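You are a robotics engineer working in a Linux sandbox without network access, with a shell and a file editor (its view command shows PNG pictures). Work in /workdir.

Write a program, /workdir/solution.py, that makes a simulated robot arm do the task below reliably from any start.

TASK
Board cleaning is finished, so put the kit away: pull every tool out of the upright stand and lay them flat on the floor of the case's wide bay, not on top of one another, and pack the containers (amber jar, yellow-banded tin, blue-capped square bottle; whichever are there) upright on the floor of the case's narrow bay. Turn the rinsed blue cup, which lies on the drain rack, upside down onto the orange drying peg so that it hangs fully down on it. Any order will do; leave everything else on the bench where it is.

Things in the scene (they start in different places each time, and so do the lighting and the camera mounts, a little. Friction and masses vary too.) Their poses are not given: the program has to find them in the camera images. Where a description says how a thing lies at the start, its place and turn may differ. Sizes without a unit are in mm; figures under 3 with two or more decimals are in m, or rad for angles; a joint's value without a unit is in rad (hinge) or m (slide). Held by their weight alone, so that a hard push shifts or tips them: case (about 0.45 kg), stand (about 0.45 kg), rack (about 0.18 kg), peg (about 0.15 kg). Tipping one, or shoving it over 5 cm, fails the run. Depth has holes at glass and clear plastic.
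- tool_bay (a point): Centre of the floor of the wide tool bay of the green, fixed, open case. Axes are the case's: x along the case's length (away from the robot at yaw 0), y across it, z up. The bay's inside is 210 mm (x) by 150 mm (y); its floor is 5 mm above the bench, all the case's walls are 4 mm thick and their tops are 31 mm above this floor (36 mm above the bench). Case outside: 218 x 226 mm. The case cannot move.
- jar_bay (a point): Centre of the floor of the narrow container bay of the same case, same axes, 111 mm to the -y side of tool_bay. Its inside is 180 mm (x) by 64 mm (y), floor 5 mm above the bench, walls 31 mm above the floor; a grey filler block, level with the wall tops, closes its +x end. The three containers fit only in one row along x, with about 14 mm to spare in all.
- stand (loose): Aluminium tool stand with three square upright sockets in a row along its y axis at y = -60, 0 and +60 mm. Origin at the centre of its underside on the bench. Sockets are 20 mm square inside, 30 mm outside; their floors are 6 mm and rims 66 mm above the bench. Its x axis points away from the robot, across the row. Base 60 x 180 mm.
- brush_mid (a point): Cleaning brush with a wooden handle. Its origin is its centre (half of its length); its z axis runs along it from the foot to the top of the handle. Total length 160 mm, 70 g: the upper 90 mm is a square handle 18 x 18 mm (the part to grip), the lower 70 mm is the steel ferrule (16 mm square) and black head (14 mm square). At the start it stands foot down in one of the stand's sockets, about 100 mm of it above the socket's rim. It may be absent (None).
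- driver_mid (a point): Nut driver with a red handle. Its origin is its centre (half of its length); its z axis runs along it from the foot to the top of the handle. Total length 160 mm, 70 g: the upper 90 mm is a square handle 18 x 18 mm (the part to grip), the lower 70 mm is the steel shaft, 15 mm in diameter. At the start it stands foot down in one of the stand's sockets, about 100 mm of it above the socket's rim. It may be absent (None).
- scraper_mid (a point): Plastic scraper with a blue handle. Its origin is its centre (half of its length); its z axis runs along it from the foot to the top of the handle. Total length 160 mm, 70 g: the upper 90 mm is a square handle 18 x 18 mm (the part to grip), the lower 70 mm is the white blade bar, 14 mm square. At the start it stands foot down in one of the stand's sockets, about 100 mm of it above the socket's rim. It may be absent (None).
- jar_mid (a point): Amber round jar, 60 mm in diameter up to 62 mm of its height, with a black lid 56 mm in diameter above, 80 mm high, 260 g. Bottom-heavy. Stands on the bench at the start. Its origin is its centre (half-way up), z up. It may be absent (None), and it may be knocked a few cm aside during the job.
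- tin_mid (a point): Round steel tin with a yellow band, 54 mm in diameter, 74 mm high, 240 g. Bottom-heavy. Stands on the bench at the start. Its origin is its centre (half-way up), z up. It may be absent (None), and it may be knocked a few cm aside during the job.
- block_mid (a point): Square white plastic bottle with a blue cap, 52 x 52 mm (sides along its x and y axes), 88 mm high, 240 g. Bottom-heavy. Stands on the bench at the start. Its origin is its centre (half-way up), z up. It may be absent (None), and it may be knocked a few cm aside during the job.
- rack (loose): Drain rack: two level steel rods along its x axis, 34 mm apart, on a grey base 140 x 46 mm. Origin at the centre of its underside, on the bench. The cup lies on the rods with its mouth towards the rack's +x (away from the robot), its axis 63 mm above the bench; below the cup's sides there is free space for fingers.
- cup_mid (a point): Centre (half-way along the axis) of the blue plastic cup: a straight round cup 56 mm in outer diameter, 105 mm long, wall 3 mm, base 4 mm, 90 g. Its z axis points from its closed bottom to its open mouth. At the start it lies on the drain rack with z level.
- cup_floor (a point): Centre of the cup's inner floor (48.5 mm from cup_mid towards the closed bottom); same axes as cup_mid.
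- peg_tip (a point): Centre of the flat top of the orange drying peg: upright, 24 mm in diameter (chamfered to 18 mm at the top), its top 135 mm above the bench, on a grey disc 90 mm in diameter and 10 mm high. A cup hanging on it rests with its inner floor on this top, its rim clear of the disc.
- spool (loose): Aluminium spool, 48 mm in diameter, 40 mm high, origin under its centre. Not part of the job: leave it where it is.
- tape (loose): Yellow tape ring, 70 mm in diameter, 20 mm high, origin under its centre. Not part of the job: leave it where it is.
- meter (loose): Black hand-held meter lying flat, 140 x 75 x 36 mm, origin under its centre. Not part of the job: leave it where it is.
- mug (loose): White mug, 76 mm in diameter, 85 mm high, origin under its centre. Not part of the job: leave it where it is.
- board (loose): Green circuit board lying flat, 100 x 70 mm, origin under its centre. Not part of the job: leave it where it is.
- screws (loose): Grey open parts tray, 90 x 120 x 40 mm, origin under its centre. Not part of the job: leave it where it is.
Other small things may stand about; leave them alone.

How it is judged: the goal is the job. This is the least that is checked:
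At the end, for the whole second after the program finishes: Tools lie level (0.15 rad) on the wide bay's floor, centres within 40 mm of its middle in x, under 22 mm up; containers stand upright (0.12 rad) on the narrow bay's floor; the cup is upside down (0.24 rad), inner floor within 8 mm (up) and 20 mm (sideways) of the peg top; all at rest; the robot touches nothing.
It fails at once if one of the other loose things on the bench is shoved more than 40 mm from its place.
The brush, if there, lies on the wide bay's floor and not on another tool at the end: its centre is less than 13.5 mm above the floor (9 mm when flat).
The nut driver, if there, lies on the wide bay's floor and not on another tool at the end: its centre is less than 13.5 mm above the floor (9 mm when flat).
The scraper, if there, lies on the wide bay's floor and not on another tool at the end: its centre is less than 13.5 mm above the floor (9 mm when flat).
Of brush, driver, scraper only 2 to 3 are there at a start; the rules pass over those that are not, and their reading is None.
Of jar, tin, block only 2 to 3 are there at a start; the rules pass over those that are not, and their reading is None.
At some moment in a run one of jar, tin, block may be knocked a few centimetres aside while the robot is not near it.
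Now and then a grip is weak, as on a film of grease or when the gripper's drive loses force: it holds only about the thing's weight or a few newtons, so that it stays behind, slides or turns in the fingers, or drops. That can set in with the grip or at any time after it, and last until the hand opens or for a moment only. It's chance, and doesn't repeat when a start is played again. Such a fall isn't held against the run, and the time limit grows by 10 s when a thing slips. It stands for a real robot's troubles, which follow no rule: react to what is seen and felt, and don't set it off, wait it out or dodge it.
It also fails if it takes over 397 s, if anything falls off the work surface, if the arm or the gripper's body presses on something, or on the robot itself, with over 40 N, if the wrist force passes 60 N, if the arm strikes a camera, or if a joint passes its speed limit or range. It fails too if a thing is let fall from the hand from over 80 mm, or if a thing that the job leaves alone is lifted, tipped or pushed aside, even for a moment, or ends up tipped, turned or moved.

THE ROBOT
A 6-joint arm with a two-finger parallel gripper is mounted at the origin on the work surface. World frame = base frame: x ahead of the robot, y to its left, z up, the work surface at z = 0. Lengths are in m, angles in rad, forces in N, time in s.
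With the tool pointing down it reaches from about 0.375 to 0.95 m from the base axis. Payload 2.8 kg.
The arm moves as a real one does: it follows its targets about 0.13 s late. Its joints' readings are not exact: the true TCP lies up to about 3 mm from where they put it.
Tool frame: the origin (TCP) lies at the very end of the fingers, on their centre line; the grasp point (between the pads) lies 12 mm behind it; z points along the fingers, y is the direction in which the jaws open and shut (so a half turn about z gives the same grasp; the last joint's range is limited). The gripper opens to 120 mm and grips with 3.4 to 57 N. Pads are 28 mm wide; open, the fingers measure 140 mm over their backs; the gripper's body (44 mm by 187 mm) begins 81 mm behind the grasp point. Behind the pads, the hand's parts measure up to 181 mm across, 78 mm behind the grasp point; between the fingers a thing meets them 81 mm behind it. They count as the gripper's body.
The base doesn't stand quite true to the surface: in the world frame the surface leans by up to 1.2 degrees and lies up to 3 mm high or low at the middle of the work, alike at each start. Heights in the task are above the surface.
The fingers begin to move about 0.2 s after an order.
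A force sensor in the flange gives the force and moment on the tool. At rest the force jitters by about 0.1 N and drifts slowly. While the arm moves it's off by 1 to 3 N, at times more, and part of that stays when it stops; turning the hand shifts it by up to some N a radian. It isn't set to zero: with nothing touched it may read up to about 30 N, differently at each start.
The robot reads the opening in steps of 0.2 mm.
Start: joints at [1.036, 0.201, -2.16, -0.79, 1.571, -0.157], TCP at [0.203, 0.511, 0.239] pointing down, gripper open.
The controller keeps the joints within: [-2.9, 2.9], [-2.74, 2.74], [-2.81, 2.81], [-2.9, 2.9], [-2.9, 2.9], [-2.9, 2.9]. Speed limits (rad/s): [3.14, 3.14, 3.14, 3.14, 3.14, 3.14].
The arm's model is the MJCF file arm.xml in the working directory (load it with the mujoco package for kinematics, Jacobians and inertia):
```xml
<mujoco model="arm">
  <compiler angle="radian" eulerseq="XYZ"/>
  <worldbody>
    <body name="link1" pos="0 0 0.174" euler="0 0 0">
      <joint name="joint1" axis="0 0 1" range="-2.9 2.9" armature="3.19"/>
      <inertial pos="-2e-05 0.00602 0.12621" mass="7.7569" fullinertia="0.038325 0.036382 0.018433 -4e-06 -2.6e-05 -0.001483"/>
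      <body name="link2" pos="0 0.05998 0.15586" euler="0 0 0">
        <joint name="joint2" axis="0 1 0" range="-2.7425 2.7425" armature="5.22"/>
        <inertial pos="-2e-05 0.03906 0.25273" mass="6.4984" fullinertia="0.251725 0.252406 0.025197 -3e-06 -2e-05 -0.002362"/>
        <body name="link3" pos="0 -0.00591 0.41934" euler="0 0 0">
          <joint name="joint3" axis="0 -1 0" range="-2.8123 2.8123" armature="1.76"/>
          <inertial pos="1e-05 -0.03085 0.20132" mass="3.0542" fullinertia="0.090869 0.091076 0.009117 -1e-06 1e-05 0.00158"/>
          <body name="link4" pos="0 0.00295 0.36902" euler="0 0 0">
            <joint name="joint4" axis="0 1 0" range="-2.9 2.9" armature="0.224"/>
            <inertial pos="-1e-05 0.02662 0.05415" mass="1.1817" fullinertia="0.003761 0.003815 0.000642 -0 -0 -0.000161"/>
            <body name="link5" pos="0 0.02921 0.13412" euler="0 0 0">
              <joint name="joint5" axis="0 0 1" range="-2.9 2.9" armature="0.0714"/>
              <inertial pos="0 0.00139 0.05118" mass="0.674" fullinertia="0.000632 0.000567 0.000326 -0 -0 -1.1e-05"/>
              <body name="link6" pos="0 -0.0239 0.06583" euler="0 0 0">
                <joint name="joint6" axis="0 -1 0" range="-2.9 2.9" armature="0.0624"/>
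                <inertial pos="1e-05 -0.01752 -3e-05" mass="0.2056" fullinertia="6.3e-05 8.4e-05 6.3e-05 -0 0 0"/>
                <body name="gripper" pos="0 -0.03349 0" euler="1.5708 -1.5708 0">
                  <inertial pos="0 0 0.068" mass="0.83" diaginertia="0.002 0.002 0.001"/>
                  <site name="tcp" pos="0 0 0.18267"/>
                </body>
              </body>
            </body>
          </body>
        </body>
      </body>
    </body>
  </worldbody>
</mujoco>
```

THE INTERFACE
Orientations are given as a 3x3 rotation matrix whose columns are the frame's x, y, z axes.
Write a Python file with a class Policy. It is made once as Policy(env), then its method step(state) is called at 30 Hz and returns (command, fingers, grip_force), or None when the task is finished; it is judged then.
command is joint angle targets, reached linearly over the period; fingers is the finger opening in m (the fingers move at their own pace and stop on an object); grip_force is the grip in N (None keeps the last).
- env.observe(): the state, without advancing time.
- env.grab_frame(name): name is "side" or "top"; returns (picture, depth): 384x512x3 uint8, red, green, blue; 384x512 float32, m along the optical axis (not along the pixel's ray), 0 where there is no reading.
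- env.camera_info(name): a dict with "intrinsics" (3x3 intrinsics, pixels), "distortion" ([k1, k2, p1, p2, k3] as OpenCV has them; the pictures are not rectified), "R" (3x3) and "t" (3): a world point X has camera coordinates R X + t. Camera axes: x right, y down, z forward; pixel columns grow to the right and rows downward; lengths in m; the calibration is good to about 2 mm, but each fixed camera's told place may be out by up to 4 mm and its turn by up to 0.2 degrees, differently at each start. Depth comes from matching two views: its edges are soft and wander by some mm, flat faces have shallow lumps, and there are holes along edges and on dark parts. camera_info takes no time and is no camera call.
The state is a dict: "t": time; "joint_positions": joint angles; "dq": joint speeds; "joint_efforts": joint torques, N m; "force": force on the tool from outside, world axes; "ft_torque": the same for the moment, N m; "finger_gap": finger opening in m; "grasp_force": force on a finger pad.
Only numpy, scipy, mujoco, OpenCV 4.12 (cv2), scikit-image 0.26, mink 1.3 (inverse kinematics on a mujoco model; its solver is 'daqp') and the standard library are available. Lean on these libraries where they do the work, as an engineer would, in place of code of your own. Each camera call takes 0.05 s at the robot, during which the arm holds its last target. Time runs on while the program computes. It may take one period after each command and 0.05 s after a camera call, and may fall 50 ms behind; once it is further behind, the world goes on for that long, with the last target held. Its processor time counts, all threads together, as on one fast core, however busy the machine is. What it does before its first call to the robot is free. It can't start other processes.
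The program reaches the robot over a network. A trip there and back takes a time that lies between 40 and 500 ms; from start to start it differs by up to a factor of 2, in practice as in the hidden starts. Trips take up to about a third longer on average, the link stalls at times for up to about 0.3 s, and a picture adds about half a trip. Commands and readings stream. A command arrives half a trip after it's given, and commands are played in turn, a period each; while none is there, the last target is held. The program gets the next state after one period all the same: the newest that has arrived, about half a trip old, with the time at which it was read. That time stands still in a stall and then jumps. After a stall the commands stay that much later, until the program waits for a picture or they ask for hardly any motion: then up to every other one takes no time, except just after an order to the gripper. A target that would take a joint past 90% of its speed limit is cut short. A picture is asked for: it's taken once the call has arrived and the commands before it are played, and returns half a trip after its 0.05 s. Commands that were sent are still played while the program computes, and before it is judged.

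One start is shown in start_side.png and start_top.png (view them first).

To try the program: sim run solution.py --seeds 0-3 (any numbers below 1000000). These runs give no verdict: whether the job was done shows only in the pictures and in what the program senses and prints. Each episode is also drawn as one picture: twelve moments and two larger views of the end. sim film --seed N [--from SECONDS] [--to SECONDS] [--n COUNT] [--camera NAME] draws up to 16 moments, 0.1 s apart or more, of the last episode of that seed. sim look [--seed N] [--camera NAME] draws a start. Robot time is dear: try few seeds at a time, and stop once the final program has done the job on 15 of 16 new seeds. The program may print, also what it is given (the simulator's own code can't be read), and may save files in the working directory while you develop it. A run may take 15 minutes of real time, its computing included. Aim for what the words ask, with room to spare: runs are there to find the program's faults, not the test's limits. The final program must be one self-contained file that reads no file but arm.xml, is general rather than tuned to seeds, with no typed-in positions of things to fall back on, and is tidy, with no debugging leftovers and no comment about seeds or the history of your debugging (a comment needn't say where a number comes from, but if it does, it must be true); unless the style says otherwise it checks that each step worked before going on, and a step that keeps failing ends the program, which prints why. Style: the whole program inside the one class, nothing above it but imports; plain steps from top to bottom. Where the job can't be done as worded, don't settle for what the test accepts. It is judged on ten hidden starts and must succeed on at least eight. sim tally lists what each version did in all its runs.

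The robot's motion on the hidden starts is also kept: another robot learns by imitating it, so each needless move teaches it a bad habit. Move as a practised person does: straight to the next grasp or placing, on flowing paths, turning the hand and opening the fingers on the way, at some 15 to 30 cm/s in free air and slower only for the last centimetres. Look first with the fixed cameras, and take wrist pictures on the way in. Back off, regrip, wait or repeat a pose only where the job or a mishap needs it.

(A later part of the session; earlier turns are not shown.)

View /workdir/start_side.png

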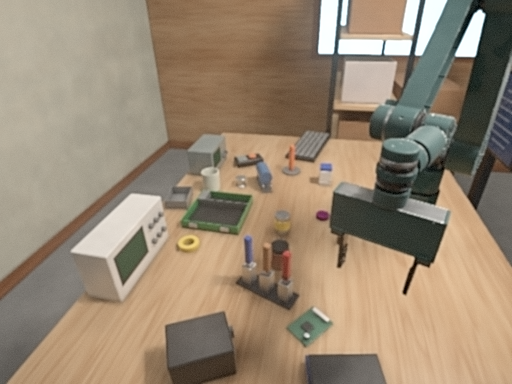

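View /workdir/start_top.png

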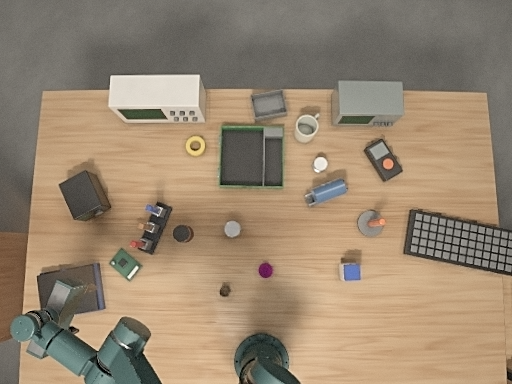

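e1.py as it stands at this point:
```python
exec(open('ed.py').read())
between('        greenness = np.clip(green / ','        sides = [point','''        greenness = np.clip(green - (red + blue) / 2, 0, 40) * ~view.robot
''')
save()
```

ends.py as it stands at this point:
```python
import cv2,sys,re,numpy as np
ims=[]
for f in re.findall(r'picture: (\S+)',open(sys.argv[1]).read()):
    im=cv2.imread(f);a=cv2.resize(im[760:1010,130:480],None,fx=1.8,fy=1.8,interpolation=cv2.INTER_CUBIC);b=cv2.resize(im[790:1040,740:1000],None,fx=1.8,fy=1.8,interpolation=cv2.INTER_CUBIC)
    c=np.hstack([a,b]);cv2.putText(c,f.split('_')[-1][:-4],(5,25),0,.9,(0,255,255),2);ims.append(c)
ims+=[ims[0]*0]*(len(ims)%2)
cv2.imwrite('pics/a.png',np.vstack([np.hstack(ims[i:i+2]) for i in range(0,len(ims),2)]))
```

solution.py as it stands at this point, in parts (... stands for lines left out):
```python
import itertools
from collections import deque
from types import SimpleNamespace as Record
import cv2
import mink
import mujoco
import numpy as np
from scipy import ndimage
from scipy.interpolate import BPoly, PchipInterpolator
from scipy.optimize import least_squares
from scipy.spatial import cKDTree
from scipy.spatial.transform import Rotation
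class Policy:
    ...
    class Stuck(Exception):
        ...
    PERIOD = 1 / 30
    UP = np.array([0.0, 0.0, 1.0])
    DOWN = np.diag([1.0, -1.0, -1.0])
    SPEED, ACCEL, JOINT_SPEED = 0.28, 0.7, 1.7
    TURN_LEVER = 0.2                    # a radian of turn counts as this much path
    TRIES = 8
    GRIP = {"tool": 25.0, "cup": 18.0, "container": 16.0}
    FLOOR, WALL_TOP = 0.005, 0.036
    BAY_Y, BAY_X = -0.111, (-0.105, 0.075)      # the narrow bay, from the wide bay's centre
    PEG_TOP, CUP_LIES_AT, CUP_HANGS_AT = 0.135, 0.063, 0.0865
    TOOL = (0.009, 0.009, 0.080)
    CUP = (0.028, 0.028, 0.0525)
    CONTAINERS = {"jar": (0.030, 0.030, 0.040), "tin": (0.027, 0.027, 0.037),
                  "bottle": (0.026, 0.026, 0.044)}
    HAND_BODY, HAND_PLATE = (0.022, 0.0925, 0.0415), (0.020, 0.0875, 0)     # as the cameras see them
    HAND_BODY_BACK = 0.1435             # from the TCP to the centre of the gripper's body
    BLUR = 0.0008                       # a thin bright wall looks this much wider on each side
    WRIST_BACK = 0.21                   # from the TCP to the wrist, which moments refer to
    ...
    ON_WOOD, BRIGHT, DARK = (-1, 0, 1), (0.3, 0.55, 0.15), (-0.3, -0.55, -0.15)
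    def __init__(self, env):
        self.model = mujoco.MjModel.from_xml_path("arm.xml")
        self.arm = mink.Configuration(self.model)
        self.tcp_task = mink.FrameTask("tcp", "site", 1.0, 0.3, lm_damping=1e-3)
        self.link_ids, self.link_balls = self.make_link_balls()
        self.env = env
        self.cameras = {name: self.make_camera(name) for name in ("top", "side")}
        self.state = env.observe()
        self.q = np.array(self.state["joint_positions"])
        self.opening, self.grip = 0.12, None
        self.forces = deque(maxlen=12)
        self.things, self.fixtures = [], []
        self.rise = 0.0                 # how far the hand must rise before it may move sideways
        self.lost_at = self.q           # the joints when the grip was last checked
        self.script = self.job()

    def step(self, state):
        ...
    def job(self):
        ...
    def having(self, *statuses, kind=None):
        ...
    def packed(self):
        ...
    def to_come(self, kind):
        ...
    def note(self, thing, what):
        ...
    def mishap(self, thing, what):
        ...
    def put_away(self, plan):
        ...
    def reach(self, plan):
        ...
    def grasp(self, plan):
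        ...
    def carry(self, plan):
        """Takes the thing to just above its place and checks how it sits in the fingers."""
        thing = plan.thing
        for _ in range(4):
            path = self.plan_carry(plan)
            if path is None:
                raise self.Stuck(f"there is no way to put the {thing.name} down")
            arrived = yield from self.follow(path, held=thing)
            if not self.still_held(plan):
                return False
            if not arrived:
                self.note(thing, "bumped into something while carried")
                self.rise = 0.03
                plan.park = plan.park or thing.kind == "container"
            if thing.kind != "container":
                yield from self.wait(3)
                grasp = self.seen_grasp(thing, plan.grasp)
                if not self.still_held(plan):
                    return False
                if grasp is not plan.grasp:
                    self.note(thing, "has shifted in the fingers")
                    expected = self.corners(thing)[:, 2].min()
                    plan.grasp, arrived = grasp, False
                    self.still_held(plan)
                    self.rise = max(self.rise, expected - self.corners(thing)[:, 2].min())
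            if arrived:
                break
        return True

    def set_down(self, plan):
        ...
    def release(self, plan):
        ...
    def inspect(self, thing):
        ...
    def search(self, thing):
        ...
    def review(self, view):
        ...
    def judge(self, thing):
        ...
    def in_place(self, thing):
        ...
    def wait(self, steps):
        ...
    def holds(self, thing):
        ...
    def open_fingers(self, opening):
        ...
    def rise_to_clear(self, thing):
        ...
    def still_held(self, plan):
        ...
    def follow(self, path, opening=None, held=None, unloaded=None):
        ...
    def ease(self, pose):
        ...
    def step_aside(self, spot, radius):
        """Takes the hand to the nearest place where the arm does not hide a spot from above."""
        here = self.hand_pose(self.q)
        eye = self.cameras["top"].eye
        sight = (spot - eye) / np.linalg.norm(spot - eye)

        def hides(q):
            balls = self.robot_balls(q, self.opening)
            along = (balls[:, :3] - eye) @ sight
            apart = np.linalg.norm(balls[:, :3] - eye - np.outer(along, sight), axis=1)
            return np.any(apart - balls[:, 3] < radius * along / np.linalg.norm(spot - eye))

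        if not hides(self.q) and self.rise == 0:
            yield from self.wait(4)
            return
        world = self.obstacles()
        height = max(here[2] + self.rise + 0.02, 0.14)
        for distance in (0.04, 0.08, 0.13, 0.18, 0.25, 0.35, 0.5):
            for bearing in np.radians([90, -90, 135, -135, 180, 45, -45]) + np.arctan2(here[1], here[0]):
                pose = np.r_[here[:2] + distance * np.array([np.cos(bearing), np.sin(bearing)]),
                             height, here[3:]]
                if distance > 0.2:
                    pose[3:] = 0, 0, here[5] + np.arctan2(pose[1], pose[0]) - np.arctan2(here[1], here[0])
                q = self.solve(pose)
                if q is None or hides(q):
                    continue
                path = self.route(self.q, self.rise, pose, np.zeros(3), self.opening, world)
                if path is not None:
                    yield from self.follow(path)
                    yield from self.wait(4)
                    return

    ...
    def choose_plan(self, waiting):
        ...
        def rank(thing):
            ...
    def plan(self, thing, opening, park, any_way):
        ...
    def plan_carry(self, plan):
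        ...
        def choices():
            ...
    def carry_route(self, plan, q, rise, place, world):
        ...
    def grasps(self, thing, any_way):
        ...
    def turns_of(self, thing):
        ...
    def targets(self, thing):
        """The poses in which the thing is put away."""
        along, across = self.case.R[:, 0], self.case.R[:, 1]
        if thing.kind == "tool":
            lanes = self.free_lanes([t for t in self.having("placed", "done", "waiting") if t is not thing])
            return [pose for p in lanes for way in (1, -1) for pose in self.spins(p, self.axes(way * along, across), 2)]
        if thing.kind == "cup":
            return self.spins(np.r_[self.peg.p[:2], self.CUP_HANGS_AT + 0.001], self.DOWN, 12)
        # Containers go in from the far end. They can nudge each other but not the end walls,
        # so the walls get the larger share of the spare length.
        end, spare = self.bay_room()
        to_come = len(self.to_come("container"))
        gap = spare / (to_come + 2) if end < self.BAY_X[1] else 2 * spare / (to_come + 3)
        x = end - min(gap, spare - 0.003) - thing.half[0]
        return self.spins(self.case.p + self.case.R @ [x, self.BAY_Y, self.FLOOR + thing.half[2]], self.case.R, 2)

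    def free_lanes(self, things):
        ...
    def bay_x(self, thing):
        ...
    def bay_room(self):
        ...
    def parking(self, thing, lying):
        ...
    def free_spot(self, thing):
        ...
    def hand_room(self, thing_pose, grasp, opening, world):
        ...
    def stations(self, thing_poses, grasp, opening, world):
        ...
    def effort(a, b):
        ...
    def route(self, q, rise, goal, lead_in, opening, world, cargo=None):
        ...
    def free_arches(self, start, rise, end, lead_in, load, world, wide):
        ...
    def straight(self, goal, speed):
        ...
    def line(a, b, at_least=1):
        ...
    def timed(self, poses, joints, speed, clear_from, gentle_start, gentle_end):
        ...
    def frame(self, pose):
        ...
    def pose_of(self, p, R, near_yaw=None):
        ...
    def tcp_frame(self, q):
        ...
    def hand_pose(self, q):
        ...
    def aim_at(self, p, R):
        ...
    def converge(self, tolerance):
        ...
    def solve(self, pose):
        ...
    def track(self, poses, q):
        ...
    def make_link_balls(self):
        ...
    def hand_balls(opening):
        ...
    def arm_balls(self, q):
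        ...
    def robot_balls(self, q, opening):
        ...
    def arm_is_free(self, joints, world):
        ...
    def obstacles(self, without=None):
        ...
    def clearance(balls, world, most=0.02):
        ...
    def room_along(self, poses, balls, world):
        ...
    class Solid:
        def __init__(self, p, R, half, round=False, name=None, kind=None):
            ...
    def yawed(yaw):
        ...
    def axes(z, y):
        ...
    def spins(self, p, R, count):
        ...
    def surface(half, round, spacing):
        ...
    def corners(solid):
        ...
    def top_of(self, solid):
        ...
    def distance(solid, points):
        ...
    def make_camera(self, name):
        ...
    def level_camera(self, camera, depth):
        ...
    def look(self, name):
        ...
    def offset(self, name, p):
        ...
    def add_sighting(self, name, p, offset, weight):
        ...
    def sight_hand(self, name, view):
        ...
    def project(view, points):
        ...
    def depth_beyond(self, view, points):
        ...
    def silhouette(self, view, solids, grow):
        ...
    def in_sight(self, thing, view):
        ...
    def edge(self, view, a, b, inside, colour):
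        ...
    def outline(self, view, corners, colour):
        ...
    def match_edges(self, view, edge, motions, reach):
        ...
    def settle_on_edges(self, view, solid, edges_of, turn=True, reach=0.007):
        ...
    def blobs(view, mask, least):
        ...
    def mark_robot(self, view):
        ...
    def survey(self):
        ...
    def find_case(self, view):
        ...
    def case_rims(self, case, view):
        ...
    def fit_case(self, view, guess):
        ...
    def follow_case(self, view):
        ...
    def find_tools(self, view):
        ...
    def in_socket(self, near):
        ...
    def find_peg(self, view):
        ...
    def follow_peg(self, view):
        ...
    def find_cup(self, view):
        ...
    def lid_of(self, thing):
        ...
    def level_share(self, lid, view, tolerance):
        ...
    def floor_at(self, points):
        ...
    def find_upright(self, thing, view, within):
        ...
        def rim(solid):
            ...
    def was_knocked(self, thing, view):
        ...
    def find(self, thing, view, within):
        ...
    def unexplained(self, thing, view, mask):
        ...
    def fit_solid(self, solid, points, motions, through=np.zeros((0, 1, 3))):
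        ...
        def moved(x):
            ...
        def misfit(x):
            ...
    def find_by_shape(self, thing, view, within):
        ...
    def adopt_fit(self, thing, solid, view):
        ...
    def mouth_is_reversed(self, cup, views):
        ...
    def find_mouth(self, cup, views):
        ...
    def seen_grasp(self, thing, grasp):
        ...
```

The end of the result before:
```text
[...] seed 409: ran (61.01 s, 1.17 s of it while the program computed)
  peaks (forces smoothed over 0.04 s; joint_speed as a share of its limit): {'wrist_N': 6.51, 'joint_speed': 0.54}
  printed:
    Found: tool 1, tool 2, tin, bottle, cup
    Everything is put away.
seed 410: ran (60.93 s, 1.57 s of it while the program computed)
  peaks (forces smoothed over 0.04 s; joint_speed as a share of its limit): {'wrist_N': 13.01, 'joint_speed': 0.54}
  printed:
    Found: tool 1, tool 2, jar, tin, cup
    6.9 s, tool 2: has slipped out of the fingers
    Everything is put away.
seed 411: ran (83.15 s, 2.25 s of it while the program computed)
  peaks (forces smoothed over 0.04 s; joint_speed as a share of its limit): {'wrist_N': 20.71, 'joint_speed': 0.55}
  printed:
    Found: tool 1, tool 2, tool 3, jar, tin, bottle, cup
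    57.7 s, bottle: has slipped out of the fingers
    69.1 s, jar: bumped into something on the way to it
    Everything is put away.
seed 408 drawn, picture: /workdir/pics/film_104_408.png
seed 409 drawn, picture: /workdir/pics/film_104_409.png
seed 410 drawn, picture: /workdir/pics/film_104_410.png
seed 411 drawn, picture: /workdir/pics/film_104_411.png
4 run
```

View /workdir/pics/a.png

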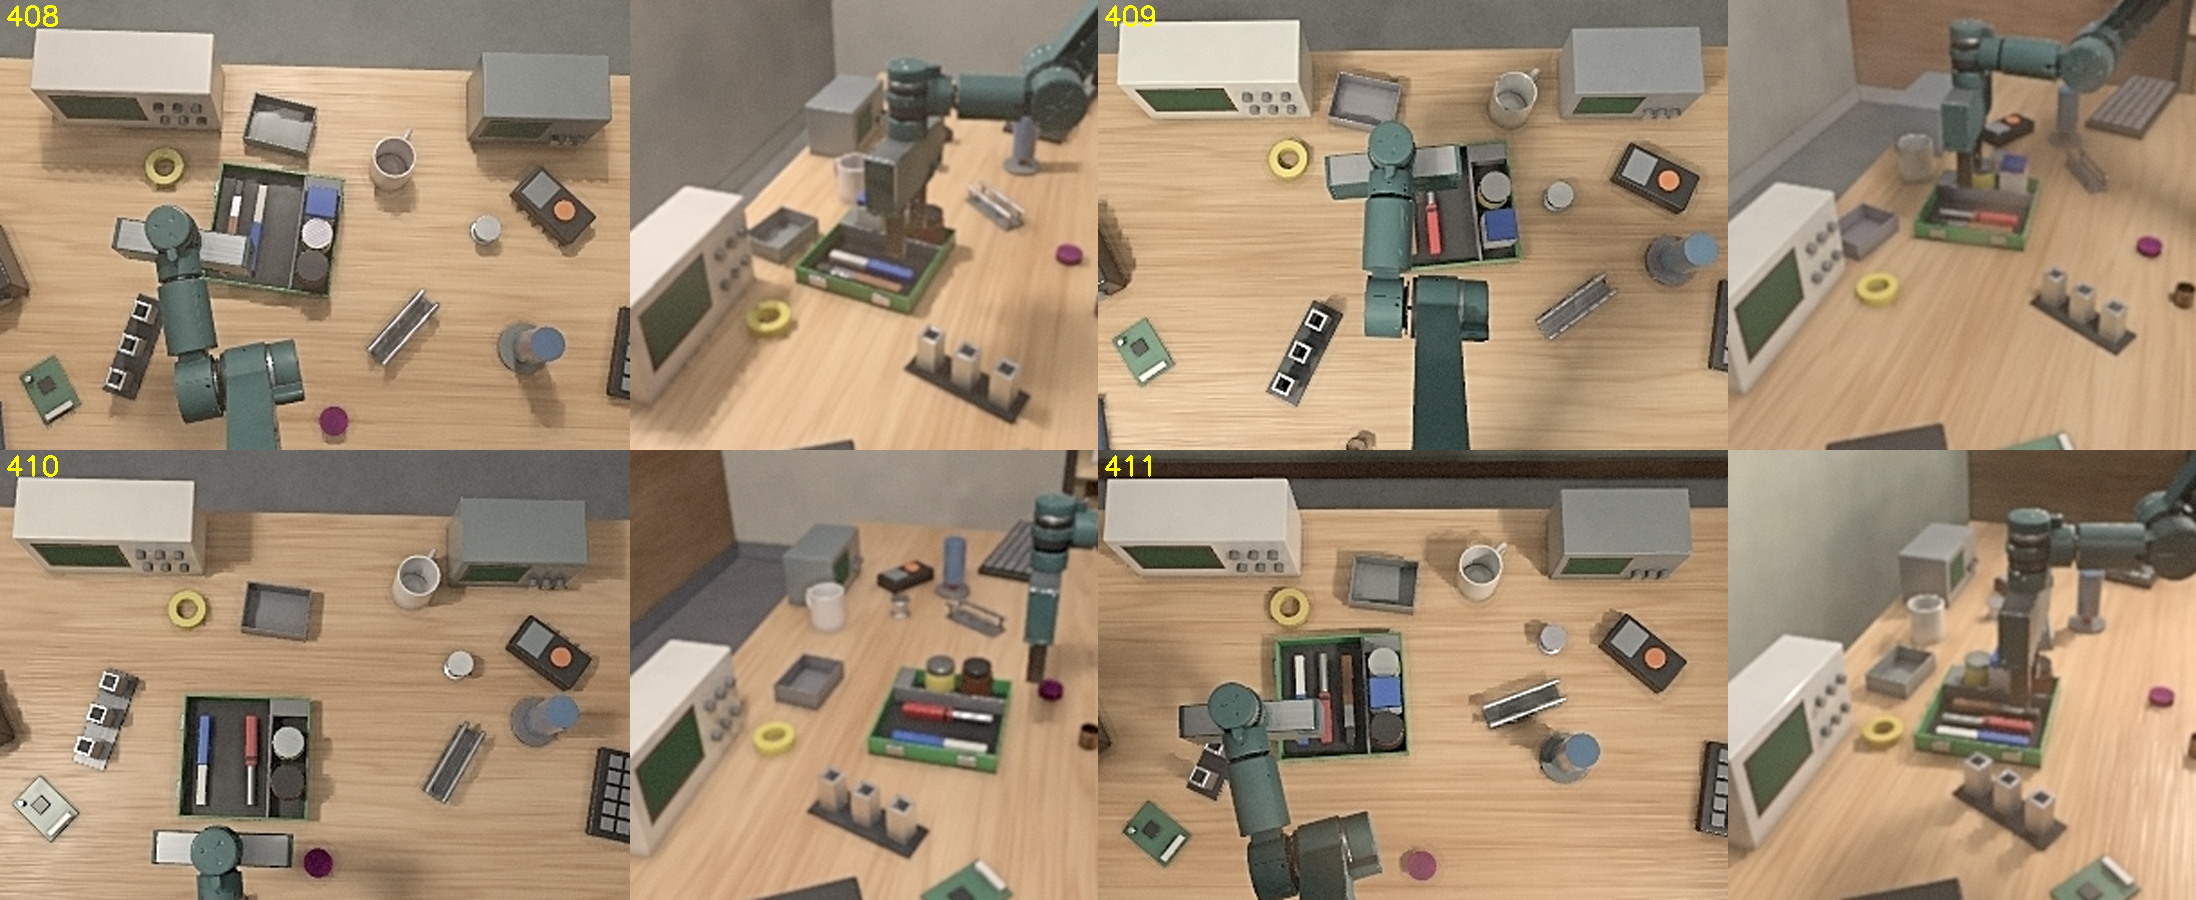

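```bash
cd /workdir && sim film --seed 411 --from 65.4 --to 69.8 --n 12 --camera side; sim film --seed 411 --from 65.4 --to 69.8 --n 12 --camera top; python - <<'E'
import cv2,numpy as np,glob,os
fs=sorted(glob.glob('pics/part_*_411.png'),key=os.path.getmtime)[-2:];out=[]
for f,box in zip(fs,((70,230,100,320),(110,270,110,330))):
    im=cv2.imread(f);print(im.shape);t=[cv2.resize(im[r*300:r*300+300,c*400:c*400+400][box[0]:box[1],box[2]:box[3]],None,fx=1.5,fy=1.5,interpolation=cv2.INTER_CUBIC) for r in range(4) for c in range(3)]
    out+=[np.hstack(t[:6]),np.hstack(t[6:])]
cv2.imwrite('pics/a.png',np.vstack(out))
E
sim tally | tail -2
```

View /workdir/pics/a.png

```text
picture: /workdir/pics/part_2_411.png
picture: /workdir/pics/part_3_411.png
(675, 1200, 3)
version 17, dev.py: 2 runs, on seeds 301-302; peak wrist force 2 N, highest fall 1 mm, largest shift of a thing to be left alone 1 mm
version 18, solution.py as it stands: 12 runs, on seeds 400-411; peak wrist force 21 N, highest fall 19 mm, largest shift of a thing to be left alone 4 mm
Traceback (most recent call last):
  File "<stdin>", line 4, in <module>
cv2.error: OpenCV(4.12.0) /io/opencv/modules/imgproc/src/resize.cpp:4208: error: (-215:Assertion failed) !ssize.empty() in function 'resize'
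```

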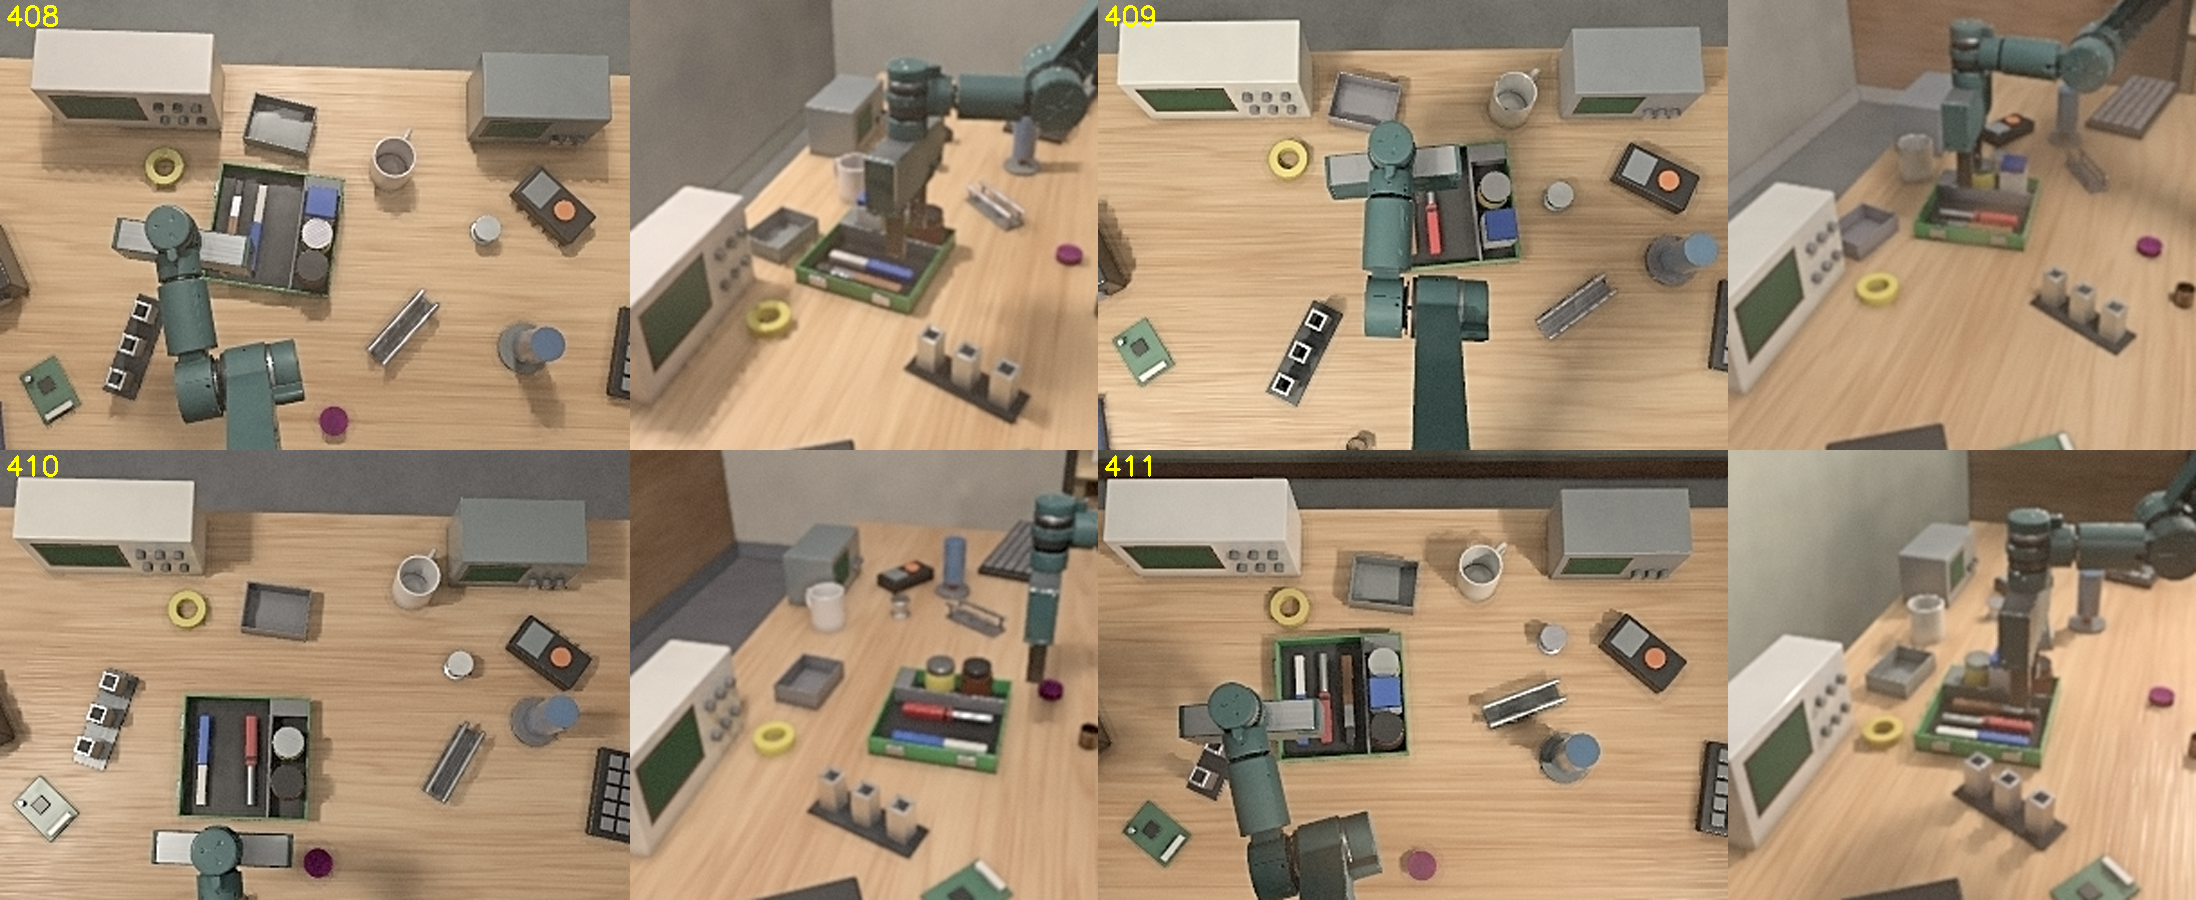

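View /workdir/pics/part_2_411.png

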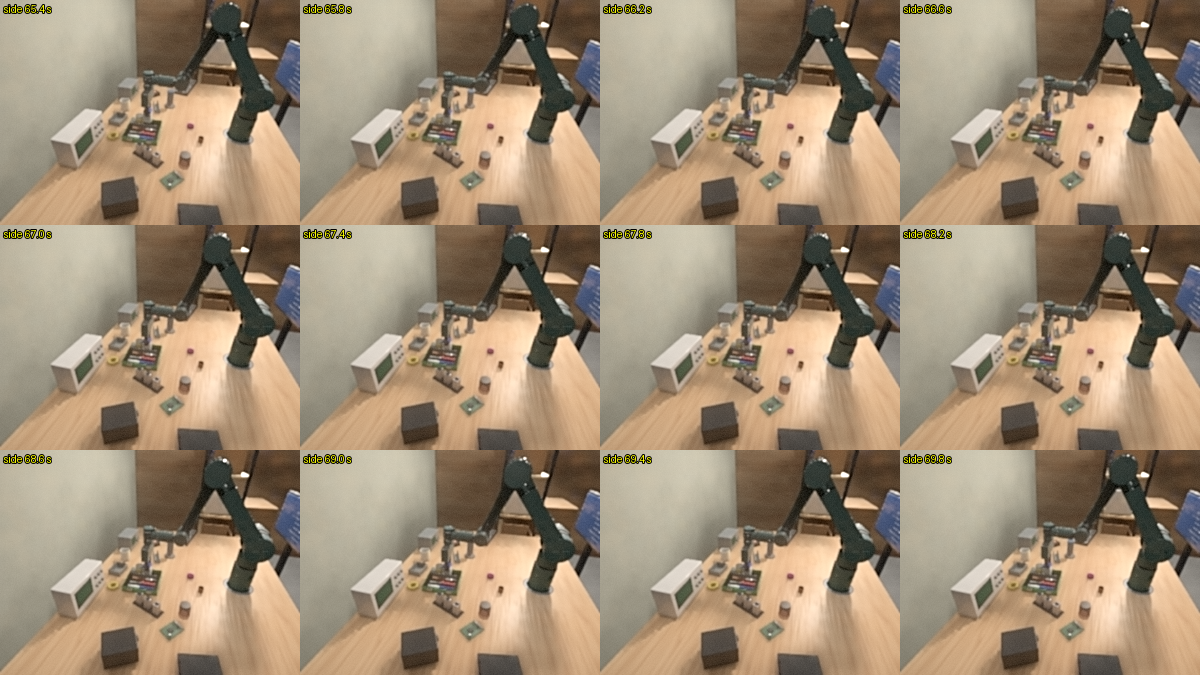

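```bash
cd /workdir && export OMP_NUM_THREADS=1 && cat > e1.py <<'E'
exec(open('ed.py').read())
rep('''        self.rise = 0.0
        for i, q in enumerate(path.joints):''','''        self.rise = 0.0
        self.forces.clear()
        for i, q in enumerate(path.joints):''')
rep('''        return self.spins(self.case.p + self.case.R @ [x, self.BAY_Y, self.FLOOR + thing.half[2]], self.case.R, 2)
''','''        z = self.FLOOR + thing.half[2] + 0.001
        return self.spins(self.case.p + self.case.R @ [x, self.BAY_Y, z], self.case.R, 2)
''')
rep('''                if q is None or hides(q):
''','''                if q is None or hides(q) or self.room_along(pose[None], hand, world)[0] < 0.015:
''')
rep('''        world = self.obstacles()
        height = max(''','''        world, hand = self.obstacles(), self.hand_balls(self.opening)
        height = max(''')
save()
E
python e1.py; awk 'length>120' solution.py; python -m pyflakes solution.py; sim tally | tail -9; sim run solution.py --seeds 500-503 | tee val1.txt; python ends.py val1.txt; sim tally | tail -1
```

View /workdir/pics/a.png

```text
version 11, dev.py: 4 runs, on seeds 20-23; peak wrist force 6 N, highest fall 1 mm, largest shift of a thing to be left alone 3 mm
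version 12, dev.py: 4 runs, on seeds 24-27; peak wrist force 37 N, highest fall 137 mm, largest shift of a thing to be left alone 18 mm
version 13, solution.py: 4 runs, on seeds 100-103; peak wrist force 21 N, highest fall 4 mm, largest shift of a thing to be left alone 2 mm
version 14, capture.py: 32 runs, on seeds 102,200-230; peak wrist force 0 N, highest fall 0 mm, largest shift of a thing to be left alone 0 mm
version 15, dev.py: 4 runs, on seeds 100-102,221; peak wrist force 5 N, highest fall 2 mm, largest shift of a thing to be left alone 1 mm
version 16, solution.py: 4 runs, on seeds 300-303; peak wrist force 40 N, highest fall 4 mm, largest shift of a thing to be left alone 5 mm
version 17, dev.py: 2 runs, on seeds 301-302; peak wrist force 2 N, highest fall 1 mm, largest shift of a thing to be left alone 1 mm
version 18, solution.py: 12 runs, on seeds 400-411; peak wrist force 21 N, highest fall 19 mm, largest shift of a thing to be left alone 4 mm
The program as it stands hasn't run.
seed 500: ran (56.75 s, 1.11 s of it while the program computed)
  peaks (forces smoothed over 0.04 s; joint_speed as a share of its limit): {'wrist_N': 3.73, 'joint_speed': 0.48}
  printed:
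    Found: tool 1, tool 2, jar, bottle, cup
    Everything is put away.
seed 501: ran (80.75 s, 1.89 s of it while the program computed)
  peaks (forces smoothed over 0.04 s; joint_speed as a share of its limit): {'wrist_N': 3.9, 'joint_speed': 0.53}
  printed:
    Found: tool 1, tool 2, tool 3, jar, tin, bottle, cup
    46.0 s, bottle: has slipped out of the fingers
    Everything is put away.
seed 502: ran (76.53 s, 2.06 s of it while the program computed)
  peaks (forces smoothed over 0.04 s; joint_speed as a share of its limit): {'wrist_N': 6.77, 'joint_speed': 0.53}
  printed:
    Found: tool 1, tool 2, tool 3, jar, tin, bottle, cup
    Everything is put away.
seed 503: ran (57.66 s, 1.62 s of it while the program computed)
  peaks (forces smoothed over 0.04 s; joint_speed as a share of its limit): {'wrist_N': 4.06, 'joint_speed': 0.54}
  printed:
    Found: tool 1, tool 2, jar, tin, cup
    Everything is put away.
seed 500 drawn, picture: /workdir/pics/film_108_500.png
seed 501 drawn, picture: /workdir/pics/film_108_501.png
seed 502 drawn, picture: /workdir/pics/film_108_502.png
seed 503 drawn, picture: /workdir/pics/film_108_503.png
4 run
version 19, solution.py as it stands: 4 runs, on seeds 500-503; peak wrist force 7 N, highest fall 4 mm, largest shift of a thing to be left alone 1 mm
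```

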